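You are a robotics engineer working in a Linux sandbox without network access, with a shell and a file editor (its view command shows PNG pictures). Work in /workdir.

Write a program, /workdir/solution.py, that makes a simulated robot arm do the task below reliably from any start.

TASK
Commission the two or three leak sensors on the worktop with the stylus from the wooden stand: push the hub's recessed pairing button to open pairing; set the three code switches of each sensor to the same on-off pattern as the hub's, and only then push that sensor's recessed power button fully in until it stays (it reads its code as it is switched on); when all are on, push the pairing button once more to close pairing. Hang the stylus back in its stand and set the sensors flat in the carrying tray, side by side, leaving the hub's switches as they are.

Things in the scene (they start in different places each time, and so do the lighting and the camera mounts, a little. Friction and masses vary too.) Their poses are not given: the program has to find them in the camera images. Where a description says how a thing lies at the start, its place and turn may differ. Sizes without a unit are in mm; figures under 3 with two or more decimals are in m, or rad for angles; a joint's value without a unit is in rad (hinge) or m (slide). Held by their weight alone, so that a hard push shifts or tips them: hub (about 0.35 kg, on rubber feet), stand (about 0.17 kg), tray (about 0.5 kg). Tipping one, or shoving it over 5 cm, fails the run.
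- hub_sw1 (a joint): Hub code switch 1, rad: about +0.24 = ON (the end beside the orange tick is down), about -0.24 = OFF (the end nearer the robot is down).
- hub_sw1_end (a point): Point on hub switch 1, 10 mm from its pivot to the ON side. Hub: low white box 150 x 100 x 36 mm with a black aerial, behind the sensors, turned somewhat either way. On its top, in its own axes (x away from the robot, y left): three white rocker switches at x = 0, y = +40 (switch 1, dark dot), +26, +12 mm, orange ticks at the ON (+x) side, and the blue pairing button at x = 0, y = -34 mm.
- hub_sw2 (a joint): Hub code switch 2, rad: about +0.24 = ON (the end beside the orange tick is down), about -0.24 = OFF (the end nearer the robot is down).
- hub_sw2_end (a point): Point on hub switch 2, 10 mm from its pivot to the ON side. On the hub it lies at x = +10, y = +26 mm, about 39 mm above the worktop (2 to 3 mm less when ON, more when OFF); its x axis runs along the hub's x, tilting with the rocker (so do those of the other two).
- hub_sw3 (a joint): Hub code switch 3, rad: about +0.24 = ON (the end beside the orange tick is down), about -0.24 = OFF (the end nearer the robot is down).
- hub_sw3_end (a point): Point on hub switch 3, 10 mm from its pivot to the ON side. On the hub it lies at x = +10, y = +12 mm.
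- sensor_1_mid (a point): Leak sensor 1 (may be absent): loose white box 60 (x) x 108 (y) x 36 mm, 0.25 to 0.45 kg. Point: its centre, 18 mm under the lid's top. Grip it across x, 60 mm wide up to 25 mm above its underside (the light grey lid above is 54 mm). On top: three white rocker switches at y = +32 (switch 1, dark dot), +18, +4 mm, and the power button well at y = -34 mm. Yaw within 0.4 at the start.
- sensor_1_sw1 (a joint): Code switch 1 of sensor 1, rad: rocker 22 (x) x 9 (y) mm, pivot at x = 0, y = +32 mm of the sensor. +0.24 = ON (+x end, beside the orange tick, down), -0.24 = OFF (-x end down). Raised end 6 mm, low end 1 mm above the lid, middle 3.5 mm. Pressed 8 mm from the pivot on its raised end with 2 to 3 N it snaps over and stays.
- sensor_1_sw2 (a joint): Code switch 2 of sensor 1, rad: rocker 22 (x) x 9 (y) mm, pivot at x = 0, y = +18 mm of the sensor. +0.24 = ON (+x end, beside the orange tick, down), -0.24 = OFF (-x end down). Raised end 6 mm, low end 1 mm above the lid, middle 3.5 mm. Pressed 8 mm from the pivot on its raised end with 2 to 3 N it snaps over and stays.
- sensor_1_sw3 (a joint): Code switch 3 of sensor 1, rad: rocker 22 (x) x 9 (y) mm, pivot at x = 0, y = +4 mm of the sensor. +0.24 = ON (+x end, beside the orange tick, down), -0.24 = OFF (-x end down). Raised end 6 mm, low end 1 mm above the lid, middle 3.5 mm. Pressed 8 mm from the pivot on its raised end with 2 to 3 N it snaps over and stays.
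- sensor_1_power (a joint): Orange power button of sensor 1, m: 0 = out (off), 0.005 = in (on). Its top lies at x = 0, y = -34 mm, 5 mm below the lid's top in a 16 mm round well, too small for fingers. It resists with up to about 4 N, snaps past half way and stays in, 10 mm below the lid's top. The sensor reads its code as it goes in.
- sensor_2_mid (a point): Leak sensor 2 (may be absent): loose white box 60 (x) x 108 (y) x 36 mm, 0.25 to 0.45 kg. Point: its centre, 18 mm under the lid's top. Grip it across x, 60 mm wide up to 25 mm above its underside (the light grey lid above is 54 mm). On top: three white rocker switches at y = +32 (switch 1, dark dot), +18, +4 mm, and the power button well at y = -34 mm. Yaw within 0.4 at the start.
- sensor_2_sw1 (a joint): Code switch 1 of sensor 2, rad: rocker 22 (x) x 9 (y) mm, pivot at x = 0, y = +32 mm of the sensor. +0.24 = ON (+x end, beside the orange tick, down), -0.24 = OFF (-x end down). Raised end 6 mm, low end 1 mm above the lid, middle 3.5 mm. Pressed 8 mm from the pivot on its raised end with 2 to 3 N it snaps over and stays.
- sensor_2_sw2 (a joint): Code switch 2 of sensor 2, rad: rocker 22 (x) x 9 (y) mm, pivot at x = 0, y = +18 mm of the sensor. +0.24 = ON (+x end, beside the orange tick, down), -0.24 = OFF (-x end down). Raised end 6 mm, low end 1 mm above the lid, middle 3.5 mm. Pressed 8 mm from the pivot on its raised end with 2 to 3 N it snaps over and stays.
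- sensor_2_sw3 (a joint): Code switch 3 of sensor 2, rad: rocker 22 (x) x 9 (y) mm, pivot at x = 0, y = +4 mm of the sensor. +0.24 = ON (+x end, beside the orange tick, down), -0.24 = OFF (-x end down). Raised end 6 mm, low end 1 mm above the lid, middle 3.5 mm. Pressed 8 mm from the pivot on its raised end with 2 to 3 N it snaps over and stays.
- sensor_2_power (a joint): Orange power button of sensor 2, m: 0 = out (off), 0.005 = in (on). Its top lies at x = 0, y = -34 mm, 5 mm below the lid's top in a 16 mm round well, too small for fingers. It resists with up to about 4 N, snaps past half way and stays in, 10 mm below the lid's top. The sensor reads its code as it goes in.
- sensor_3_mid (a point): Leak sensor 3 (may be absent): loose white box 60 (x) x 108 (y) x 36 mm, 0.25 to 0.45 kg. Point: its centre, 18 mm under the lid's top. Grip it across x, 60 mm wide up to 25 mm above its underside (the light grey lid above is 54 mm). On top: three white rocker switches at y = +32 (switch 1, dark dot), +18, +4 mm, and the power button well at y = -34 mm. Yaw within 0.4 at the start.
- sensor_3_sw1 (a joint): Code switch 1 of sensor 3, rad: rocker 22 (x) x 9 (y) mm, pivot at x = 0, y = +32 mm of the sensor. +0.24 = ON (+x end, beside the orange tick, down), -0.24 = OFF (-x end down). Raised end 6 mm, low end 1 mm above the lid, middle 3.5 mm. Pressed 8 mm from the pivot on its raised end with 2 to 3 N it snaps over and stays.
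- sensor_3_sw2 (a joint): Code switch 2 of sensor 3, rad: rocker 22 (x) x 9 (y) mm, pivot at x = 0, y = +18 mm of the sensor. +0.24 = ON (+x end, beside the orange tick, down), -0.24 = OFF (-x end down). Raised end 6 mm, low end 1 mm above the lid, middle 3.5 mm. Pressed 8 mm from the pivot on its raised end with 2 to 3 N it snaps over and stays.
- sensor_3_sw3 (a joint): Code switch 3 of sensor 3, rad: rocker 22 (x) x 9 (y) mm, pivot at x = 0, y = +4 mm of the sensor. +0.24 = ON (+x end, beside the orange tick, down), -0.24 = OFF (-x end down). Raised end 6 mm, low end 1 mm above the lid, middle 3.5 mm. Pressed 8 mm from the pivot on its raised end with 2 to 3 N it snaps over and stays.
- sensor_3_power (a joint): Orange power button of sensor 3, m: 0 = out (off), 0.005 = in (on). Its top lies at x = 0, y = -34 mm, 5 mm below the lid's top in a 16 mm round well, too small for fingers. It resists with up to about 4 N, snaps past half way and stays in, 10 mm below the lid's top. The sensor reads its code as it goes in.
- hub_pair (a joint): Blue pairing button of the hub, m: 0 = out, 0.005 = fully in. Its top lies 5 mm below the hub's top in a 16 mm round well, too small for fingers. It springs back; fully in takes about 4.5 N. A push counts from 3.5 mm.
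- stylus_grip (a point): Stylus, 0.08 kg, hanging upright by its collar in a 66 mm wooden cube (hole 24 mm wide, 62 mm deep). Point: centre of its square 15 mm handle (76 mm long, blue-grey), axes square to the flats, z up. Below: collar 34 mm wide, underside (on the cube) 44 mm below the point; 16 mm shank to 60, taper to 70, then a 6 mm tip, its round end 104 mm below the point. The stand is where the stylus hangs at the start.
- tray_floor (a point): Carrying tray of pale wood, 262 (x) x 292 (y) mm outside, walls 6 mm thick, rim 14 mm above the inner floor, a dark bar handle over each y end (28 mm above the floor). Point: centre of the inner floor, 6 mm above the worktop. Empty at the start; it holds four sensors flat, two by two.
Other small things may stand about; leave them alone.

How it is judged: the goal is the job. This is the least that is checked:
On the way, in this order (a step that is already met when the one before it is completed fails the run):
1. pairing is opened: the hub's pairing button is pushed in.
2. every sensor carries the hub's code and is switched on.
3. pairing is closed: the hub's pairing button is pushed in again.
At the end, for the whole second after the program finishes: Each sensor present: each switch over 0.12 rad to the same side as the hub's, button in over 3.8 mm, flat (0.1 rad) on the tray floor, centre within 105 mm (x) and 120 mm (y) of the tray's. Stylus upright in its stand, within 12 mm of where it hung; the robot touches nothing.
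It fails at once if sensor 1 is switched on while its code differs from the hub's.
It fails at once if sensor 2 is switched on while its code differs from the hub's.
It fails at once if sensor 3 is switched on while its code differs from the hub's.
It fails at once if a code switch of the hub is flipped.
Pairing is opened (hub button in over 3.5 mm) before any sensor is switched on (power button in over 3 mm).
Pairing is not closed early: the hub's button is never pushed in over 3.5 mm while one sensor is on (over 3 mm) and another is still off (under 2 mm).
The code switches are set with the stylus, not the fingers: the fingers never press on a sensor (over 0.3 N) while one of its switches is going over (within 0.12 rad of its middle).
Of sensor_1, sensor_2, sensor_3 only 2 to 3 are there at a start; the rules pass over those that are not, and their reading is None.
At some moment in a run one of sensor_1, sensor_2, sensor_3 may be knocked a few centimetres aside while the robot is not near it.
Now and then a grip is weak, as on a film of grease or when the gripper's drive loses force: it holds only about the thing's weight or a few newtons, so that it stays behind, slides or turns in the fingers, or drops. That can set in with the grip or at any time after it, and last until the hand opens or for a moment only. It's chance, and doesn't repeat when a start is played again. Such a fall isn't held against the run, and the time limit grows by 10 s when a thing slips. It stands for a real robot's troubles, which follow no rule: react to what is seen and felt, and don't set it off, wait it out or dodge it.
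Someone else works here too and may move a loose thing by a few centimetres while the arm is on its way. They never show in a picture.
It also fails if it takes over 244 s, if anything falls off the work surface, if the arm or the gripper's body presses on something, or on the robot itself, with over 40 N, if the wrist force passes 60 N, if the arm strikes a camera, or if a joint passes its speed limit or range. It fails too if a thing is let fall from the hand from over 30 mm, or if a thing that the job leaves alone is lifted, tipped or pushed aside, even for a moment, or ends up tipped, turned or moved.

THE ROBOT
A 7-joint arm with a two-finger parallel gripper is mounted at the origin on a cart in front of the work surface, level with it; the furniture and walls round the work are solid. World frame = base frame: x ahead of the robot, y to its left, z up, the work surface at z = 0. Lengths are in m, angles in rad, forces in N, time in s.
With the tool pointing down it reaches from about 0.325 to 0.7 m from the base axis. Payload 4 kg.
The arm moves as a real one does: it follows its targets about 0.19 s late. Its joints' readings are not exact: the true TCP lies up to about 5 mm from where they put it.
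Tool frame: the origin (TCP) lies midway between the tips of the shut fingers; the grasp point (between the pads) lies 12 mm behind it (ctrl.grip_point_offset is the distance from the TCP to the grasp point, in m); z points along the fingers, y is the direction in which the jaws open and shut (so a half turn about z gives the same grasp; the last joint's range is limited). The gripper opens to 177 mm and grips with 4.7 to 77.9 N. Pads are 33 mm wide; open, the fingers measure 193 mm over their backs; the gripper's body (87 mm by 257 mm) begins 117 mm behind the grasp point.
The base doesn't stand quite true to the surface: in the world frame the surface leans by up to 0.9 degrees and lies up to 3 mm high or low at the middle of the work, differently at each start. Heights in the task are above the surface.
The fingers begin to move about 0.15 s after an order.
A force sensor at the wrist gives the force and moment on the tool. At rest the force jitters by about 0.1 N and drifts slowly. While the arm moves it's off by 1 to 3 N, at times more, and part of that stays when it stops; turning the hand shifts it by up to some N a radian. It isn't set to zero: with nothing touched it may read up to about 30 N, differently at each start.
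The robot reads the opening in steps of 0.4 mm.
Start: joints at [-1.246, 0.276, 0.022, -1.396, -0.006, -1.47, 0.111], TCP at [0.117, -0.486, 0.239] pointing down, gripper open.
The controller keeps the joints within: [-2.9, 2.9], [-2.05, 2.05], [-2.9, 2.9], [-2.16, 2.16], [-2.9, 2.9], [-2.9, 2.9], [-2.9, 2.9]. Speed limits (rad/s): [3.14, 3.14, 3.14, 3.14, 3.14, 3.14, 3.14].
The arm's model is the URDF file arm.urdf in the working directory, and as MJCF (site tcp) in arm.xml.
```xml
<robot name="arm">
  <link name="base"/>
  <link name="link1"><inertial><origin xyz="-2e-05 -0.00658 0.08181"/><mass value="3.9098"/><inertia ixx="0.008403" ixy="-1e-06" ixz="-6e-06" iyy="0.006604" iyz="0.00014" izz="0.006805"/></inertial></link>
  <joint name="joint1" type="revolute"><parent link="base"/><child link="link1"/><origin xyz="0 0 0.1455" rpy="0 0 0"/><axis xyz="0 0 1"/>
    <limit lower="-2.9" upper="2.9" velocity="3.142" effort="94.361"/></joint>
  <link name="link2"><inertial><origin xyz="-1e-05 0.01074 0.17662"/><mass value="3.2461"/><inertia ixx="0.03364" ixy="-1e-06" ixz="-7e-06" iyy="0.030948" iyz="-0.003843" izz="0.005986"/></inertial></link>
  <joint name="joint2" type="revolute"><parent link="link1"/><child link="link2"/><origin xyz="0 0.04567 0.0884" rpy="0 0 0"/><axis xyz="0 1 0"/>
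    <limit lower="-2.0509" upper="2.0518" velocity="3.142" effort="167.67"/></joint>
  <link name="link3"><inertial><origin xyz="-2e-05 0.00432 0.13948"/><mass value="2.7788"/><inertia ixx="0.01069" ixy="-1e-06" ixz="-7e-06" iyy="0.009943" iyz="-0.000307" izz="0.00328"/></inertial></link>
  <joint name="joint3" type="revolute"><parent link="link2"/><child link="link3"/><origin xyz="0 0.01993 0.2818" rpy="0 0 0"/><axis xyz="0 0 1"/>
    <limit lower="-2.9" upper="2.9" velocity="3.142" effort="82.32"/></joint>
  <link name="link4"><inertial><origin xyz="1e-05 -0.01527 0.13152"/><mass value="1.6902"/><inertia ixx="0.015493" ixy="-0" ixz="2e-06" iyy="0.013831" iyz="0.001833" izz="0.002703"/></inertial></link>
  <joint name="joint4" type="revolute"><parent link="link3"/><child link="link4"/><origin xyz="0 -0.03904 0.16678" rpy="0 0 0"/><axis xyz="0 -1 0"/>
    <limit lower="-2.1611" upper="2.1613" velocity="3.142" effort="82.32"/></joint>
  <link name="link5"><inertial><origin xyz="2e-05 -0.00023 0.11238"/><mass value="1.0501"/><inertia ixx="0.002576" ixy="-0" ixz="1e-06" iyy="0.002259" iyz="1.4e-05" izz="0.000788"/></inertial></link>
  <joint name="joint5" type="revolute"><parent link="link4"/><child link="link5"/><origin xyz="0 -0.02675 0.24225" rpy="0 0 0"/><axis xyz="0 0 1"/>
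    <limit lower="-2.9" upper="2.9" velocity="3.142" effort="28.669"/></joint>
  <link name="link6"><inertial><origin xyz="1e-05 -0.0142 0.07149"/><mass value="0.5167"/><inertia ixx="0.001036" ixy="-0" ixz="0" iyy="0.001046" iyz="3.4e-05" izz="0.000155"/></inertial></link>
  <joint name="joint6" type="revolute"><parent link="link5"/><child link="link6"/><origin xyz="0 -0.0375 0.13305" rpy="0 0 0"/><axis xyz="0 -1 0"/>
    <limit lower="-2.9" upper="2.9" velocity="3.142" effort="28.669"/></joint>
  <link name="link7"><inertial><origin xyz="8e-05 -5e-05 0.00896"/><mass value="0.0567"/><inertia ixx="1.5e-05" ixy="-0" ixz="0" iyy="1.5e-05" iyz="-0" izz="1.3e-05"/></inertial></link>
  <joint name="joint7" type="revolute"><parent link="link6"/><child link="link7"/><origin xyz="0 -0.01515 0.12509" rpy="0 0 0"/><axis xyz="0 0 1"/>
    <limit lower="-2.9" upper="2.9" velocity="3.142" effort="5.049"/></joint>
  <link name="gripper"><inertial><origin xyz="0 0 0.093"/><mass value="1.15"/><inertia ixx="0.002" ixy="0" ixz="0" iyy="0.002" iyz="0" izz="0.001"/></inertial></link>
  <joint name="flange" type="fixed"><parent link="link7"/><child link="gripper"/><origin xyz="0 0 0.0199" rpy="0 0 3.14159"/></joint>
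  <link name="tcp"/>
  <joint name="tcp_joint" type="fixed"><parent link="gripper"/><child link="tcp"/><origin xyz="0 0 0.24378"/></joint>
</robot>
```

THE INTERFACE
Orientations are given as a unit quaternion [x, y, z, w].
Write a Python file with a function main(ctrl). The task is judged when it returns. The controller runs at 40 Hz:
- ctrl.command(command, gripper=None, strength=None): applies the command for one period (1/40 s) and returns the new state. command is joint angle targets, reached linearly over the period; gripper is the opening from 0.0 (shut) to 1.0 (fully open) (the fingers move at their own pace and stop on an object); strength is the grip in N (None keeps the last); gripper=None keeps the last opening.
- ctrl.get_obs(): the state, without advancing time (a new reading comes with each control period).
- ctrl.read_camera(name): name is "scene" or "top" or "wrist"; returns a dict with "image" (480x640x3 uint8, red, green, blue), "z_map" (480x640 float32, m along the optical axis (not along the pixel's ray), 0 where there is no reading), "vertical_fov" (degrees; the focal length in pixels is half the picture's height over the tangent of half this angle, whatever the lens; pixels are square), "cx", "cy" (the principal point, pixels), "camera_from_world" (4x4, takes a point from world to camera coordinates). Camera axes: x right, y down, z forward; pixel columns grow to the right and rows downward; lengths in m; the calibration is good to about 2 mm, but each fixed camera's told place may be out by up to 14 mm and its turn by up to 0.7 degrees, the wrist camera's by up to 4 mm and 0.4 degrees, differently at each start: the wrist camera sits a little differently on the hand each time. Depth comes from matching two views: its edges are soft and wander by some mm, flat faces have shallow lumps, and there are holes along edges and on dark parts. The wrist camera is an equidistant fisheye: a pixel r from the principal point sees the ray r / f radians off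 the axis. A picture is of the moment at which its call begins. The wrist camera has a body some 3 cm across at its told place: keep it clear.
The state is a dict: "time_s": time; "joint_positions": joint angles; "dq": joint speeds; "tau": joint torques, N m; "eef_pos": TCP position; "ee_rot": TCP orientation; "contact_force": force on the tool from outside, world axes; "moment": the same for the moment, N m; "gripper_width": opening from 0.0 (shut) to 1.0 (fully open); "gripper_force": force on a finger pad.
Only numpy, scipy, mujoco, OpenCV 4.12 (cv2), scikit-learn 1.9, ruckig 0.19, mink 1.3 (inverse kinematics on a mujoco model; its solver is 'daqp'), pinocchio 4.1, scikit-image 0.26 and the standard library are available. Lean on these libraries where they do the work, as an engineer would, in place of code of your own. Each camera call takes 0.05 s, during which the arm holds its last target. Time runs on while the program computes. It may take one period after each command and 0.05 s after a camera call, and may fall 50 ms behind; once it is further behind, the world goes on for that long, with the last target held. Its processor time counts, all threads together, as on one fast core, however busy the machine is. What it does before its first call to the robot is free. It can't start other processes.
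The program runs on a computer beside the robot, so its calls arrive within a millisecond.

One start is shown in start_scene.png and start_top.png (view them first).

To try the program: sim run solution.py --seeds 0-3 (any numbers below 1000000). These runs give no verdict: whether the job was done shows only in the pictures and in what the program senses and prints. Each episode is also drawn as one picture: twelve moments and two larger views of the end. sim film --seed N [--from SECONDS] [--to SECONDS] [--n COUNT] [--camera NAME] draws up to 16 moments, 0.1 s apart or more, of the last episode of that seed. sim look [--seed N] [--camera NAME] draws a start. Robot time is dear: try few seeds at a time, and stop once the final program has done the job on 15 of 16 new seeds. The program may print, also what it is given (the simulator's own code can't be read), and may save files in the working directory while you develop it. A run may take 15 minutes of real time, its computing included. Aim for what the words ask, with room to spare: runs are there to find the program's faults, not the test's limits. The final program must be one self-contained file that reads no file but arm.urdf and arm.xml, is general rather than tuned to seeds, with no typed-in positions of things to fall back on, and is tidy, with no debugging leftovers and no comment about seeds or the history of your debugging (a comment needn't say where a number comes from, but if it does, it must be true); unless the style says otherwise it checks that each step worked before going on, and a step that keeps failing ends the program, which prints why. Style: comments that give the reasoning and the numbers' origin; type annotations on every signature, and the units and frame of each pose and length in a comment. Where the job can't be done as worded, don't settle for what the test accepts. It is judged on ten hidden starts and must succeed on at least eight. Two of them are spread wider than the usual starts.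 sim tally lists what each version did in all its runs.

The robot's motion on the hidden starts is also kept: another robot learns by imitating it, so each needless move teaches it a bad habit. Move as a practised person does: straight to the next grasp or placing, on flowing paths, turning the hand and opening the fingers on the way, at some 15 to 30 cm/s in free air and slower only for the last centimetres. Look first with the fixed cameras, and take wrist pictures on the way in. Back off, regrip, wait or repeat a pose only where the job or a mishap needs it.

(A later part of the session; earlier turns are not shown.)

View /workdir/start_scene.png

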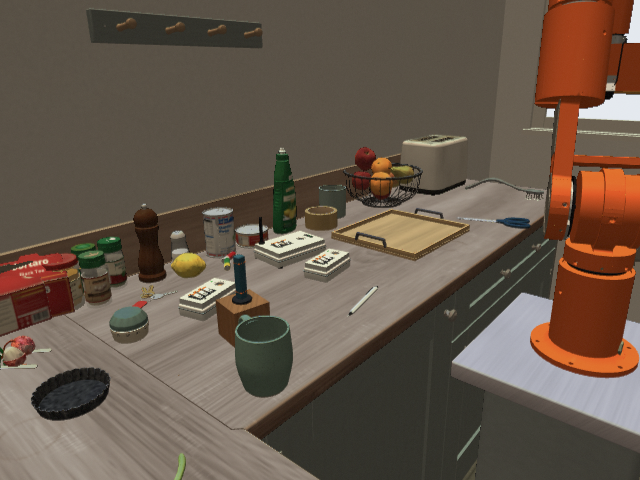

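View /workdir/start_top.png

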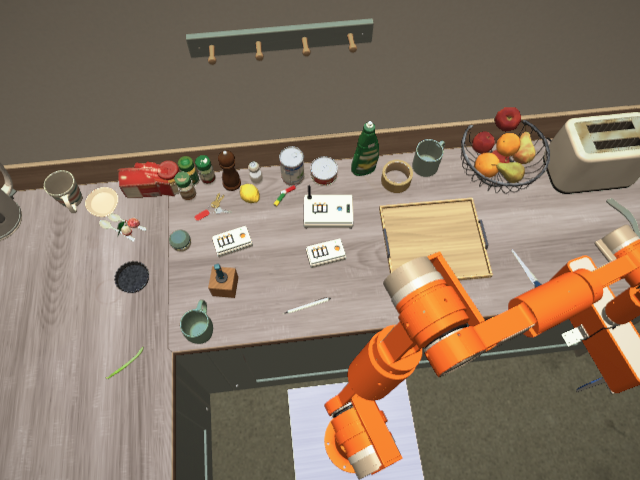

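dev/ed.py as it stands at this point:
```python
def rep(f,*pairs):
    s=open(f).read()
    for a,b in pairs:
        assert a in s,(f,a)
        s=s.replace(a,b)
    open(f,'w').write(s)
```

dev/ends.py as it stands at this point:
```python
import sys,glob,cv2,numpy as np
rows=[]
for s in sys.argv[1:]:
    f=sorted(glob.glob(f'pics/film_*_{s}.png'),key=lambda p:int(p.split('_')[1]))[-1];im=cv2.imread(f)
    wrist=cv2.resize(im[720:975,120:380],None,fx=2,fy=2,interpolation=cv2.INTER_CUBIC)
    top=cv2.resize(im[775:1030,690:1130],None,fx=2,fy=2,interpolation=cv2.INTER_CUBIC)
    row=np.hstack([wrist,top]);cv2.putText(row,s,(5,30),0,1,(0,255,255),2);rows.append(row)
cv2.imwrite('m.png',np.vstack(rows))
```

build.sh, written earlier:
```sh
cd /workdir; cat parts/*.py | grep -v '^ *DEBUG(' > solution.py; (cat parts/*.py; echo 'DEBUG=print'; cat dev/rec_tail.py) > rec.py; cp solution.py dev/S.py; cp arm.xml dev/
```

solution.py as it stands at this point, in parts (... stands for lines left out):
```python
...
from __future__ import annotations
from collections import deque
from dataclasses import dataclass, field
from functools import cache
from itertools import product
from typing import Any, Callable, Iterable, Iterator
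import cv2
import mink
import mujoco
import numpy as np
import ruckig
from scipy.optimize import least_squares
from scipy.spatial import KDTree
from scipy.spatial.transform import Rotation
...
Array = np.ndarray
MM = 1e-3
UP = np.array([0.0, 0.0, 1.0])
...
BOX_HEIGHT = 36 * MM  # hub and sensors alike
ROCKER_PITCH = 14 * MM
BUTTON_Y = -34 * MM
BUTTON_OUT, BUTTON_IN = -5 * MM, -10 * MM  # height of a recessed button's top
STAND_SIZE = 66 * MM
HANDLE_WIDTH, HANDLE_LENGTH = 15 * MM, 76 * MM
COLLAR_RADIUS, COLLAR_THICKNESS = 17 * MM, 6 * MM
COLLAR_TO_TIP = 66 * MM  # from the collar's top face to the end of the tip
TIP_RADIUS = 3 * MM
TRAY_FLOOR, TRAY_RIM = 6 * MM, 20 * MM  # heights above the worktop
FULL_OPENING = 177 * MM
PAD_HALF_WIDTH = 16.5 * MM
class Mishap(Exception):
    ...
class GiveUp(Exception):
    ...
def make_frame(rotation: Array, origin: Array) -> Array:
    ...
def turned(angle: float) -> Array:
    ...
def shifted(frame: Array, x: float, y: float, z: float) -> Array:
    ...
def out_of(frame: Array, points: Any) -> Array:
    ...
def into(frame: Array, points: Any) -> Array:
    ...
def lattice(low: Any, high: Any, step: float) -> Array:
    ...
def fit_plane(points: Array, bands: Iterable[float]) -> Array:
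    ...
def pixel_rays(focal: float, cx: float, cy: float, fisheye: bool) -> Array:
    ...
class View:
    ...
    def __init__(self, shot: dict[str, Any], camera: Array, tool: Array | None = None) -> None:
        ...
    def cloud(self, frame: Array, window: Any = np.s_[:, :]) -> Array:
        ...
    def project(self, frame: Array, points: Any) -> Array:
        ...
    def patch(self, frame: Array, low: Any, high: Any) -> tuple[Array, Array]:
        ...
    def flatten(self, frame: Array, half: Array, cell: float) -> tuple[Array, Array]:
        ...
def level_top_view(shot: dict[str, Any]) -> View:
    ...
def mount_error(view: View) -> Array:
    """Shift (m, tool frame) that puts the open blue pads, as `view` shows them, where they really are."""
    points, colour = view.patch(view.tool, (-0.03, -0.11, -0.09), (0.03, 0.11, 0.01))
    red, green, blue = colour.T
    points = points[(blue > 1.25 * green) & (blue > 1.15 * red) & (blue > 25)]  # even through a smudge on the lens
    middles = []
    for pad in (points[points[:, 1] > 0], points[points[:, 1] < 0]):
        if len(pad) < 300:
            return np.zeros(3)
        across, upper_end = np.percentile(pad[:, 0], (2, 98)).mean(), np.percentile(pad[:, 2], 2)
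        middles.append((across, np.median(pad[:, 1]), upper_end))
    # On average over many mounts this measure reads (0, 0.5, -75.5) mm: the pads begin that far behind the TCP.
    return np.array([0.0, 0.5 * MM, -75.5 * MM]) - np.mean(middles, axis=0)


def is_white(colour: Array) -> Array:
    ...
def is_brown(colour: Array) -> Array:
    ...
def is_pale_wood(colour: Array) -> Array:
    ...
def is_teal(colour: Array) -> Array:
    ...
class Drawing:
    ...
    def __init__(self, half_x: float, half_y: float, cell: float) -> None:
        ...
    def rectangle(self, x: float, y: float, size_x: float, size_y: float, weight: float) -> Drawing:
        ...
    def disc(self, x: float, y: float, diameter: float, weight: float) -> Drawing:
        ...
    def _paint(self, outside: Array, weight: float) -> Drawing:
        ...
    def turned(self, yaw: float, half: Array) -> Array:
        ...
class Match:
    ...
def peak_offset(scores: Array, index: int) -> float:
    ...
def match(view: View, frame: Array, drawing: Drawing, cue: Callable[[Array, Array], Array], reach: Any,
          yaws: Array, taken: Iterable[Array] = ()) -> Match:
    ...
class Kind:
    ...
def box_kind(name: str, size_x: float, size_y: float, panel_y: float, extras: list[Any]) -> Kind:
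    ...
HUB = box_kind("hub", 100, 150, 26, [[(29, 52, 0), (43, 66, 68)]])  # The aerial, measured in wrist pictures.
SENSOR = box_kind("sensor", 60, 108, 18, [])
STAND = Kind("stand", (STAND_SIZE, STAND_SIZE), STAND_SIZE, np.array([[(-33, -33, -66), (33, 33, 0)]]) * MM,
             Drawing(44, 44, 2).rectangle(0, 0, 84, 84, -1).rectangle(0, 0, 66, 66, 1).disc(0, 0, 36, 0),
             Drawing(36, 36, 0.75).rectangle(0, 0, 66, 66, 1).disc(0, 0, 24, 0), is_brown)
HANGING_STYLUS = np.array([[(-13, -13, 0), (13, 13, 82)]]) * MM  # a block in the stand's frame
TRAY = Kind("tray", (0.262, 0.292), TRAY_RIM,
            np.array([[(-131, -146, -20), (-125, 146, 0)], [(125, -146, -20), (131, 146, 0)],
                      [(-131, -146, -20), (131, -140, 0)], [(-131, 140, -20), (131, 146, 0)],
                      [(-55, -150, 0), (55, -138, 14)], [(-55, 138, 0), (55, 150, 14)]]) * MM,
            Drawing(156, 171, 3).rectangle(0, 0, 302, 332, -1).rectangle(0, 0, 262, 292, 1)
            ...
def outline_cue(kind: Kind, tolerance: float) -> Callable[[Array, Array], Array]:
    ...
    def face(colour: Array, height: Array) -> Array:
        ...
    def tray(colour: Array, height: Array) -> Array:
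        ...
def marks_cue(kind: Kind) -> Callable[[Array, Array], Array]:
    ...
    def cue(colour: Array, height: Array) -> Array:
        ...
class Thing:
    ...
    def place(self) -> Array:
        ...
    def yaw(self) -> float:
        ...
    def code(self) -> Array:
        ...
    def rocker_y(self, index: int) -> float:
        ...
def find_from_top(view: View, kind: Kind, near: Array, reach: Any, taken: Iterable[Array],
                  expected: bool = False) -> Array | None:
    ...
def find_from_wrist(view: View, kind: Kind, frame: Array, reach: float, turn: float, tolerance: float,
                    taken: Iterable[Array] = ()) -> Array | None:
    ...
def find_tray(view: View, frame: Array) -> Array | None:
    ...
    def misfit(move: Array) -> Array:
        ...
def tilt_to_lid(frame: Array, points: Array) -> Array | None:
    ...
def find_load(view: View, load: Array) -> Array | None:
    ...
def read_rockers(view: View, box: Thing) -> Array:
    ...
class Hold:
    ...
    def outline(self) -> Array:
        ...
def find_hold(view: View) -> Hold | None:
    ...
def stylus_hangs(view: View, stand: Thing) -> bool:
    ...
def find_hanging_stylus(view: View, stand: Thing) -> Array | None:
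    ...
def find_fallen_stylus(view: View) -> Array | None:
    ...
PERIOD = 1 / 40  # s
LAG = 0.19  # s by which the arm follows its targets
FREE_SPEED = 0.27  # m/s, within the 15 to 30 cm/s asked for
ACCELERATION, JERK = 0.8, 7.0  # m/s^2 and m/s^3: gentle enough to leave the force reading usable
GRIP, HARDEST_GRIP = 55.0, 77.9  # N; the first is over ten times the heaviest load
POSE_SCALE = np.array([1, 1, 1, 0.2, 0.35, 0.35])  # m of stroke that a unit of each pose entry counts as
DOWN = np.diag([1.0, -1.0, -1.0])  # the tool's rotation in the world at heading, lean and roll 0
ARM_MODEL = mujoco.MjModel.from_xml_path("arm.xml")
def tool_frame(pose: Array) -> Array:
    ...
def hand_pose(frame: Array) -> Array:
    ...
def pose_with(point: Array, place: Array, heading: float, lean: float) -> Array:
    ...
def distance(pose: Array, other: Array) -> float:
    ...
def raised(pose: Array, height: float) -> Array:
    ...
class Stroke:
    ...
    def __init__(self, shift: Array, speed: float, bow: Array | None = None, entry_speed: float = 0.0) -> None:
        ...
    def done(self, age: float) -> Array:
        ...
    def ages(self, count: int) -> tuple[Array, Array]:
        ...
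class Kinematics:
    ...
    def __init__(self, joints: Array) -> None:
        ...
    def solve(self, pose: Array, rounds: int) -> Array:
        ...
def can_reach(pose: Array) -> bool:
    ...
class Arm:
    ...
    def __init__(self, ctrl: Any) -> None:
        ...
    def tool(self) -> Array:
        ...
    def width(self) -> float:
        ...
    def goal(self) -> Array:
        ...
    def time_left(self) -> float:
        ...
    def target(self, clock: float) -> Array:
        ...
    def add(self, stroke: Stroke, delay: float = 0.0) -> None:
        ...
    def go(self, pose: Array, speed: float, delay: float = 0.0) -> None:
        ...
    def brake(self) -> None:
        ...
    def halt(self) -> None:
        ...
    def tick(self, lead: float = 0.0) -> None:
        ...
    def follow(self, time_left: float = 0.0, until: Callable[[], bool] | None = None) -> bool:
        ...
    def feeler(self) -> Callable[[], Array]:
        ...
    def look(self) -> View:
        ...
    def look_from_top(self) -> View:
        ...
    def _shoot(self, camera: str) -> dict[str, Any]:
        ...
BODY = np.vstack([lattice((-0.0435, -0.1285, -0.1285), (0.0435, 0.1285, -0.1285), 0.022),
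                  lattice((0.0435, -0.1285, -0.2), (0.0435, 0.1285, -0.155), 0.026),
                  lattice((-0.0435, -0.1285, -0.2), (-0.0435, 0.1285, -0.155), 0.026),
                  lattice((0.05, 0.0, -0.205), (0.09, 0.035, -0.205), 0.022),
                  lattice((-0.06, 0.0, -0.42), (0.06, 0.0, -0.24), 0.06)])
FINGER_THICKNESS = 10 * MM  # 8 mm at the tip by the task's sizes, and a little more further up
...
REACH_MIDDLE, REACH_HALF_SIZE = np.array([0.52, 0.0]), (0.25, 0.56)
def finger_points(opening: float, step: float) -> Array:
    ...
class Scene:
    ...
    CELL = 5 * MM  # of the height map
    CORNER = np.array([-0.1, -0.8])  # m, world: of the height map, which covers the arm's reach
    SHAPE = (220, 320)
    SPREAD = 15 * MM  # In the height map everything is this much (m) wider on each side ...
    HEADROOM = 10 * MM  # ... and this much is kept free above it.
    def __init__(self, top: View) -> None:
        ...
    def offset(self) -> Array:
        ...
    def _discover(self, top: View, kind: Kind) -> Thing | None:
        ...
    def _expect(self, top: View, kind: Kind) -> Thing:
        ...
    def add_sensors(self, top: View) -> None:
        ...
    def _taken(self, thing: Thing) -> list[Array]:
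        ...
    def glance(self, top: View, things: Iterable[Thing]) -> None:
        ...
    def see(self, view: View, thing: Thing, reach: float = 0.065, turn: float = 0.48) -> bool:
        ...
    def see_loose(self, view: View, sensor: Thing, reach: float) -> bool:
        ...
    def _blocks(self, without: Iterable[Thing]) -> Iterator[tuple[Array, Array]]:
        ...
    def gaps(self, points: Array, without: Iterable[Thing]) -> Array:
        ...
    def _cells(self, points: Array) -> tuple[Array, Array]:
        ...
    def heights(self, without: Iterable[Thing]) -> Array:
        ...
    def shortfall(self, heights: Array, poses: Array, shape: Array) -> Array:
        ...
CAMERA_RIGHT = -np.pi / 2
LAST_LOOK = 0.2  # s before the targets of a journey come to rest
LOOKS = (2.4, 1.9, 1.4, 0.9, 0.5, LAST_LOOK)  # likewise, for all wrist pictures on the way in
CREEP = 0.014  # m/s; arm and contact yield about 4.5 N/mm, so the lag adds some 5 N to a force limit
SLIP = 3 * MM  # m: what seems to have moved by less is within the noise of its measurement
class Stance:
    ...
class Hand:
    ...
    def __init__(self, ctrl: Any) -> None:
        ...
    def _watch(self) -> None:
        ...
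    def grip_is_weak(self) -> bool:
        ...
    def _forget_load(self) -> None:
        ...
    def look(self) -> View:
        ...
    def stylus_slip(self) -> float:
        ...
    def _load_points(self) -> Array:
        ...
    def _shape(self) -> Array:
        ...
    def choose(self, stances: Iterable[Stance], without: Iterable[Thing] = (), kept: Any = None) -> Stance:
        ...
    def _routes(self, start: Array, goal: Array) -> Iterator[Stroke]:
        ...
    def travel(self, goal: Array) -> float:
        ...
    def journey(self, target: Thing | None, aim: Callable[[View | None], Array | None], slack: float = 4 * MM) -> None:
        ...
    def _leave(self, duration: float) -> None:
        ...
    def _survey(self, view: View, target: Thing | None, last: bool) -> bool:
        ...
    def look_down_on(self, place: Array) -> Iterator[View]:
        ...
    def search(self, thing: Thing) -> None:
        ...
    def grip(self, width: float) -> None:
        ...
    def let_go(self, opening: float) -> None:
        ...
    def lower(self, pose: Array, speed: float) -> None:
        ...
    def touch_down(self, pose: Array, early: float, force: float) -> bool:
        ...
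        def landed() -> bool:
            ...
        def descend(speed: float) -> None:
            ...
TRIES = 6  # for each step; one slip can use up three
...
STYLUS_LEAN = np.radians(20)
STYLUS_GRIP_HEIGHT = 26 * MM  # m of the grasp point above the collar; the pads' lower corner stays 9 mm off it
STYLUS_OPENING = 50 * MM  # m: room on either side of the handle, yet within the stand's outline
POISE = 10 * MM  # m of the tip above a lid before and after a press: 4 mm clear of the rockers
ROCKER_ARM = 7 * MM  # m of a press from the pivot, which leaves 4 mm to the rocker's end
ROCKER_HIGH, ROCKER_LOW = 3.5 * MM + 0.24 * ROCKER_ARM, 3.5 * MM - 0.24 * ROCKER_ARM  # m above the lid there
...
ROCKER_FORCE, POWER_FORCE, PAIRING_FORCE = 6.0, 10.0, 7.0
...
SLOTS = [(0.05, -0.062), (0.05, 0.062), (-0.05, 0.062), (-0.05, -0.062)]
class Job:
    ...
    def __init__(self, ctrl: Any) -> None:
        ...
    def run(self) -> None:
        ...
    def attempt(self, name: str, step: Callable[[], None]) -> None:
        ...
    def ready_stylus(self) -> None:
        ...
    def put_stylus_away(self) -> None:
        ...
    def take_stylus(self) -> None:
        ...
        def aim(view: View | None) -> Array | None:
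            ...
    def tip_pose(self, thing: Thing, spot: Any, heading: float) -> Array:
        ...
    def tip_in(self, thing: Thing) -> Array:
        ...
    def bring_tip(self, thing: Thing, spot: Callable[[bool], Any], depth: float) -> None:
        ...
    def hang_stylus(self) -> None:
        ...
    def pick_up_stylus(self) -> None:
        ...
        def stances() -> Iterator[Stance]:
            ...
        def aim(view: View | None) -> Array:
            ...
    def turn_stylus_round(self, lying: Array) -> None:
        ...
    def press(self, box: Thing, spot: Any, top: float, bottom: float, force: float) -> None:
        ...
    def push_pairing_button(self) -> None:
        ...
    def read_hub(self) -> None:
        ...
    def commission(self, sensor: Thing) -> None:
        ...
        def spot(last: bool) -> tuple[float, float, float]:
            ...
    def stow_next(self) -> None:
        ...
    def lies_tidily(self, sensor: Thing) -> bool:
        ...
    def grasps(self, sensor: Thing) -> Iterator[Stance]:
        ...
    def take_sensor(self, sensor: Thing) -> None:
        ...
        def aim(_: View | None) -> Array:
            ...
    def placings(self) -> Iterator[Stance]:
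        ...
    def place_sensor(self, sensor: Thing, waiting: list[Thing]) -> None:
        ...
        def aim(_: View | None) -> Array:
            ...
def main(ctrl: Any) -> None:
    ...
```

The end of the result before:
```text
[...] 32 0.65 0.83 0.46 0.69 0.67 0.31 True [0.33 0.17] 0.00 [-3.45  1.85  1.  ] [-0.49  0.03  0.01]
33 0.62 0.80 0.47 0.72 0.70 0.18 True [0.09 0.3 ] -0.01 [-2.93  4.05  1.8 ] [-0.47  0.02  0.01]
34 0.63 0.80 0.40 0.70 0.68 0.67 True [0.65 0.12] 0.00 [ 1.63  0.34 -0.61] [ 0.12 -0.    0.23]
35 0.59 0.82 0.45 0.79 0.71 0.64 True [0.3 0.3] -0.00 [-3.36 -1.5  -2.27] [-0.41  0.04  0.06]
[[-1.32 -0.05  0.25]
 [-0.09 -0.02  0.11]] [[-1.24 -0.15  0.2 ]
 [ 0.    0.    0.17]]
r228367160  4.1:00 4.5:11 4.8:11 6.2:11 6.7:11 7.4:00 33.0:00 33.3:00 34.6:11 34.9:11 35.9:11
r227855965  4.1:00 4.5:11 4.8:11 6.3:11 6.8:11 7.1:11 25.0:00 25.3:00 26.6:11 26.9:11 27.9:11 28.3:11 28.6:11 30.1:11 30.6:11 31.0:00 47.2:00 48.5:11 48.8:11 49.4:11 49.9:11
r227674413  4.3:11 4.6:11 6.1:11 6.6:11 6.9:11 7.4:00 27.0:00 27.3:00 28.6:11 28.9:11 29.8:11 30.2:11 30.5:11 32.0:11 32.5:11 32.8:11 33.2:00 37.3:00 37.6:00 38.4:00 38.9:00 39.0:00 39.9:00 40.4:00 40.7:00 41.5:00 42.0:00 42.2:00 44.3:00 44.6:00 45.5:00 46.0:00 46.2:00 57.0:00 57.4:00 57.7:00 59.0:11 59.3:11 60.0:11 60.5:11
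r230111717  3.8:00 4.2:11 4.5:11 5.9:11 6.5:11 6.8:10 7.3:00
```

```bash
cd /workdir && python - <<'E'
import sys;sys.path.insert(0,'dev')
from ed import rep
rep('parts/b_view.py',
('''    # On average over many mounts this measure reads (0, 0.5, -75.5) mm: the pads begin that far behind the TCP.
    return np.array([0.0, 0.5 * MM, -75.5 * MM]) - np.mean(middles, axis=0)''',
'''    # This is what the measure reads on average over many mounts: the pads begin some 76 mm behind the TCP.
    return np.array([1.3, 0.5, -75.7]) * MM - np.mean(middles, axis=0)'''))
E
sh build.sh; awk 'length>120{print FILENAME": "FNR": "length}' solution.py; md5sum solution.py; sim run solution.py --seeds 108-111 | grep -v drawn && python dev/ends.py 108 109 110 111
```

View /workdir/m.png

```text
d6cfc95bde616e5d71e78755fce7ed9b  solution.py
seed 108: ran (55.55 s, 0.4 s of it while the program computed)
  peaks (forces smoothed over 0.04 s; joint_speed as a share of its limit): {'wrist_N': 15.0, 'joint_speed': 0.31}; upsets: ['sensor_1 was moved 27 mm at 3.7 s', 'sensor_2 knocked at 48.1 s']
  printed:
    Done: 3 sensors are set to OFF, ON, ON, switched on and in the tray.
seed 109: ran (59.83 s, 0.43 s of it while the program computed)
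  peaks (forces smoothed over 0.04 s; joint_speed as a share of its limit): {'wrist_N': 13.92, 'joint_speed': 0.33}
  printed:
    Done: 3 sensors are set to ON, ON, ON, switched on and in the tray.
seed 110: ran (46.72 s, 0.49 s of it while the program computed)
  peaks (forces smoothed over 0.04 s; joint_speed as a share of its limit): {'wrist_N': 14.65, 'joint_speed': 0.29}; upsets: ['sensor_3 knocked at 42.4 s']
  printed:
    30.4 s, putting a sensor in the tray: it has slipped out of the fingers
    Done: 2 sensors are set to OFF, ON, ON, switched on and in the tray.
seed 111: ran (24.57 s, 0.47 s of it while the program computed)
  peaks (forces smoothed over 0.04 s; joint_speed as a share of its limit): {'wrist_N': 12.57, 'joint_speed': 0.25}; upsets: ['sensor_2 knocked at 11.2 s']
  printed:
    Stopped: the sensor is nowhere to be seen the right way up.
4 run
```

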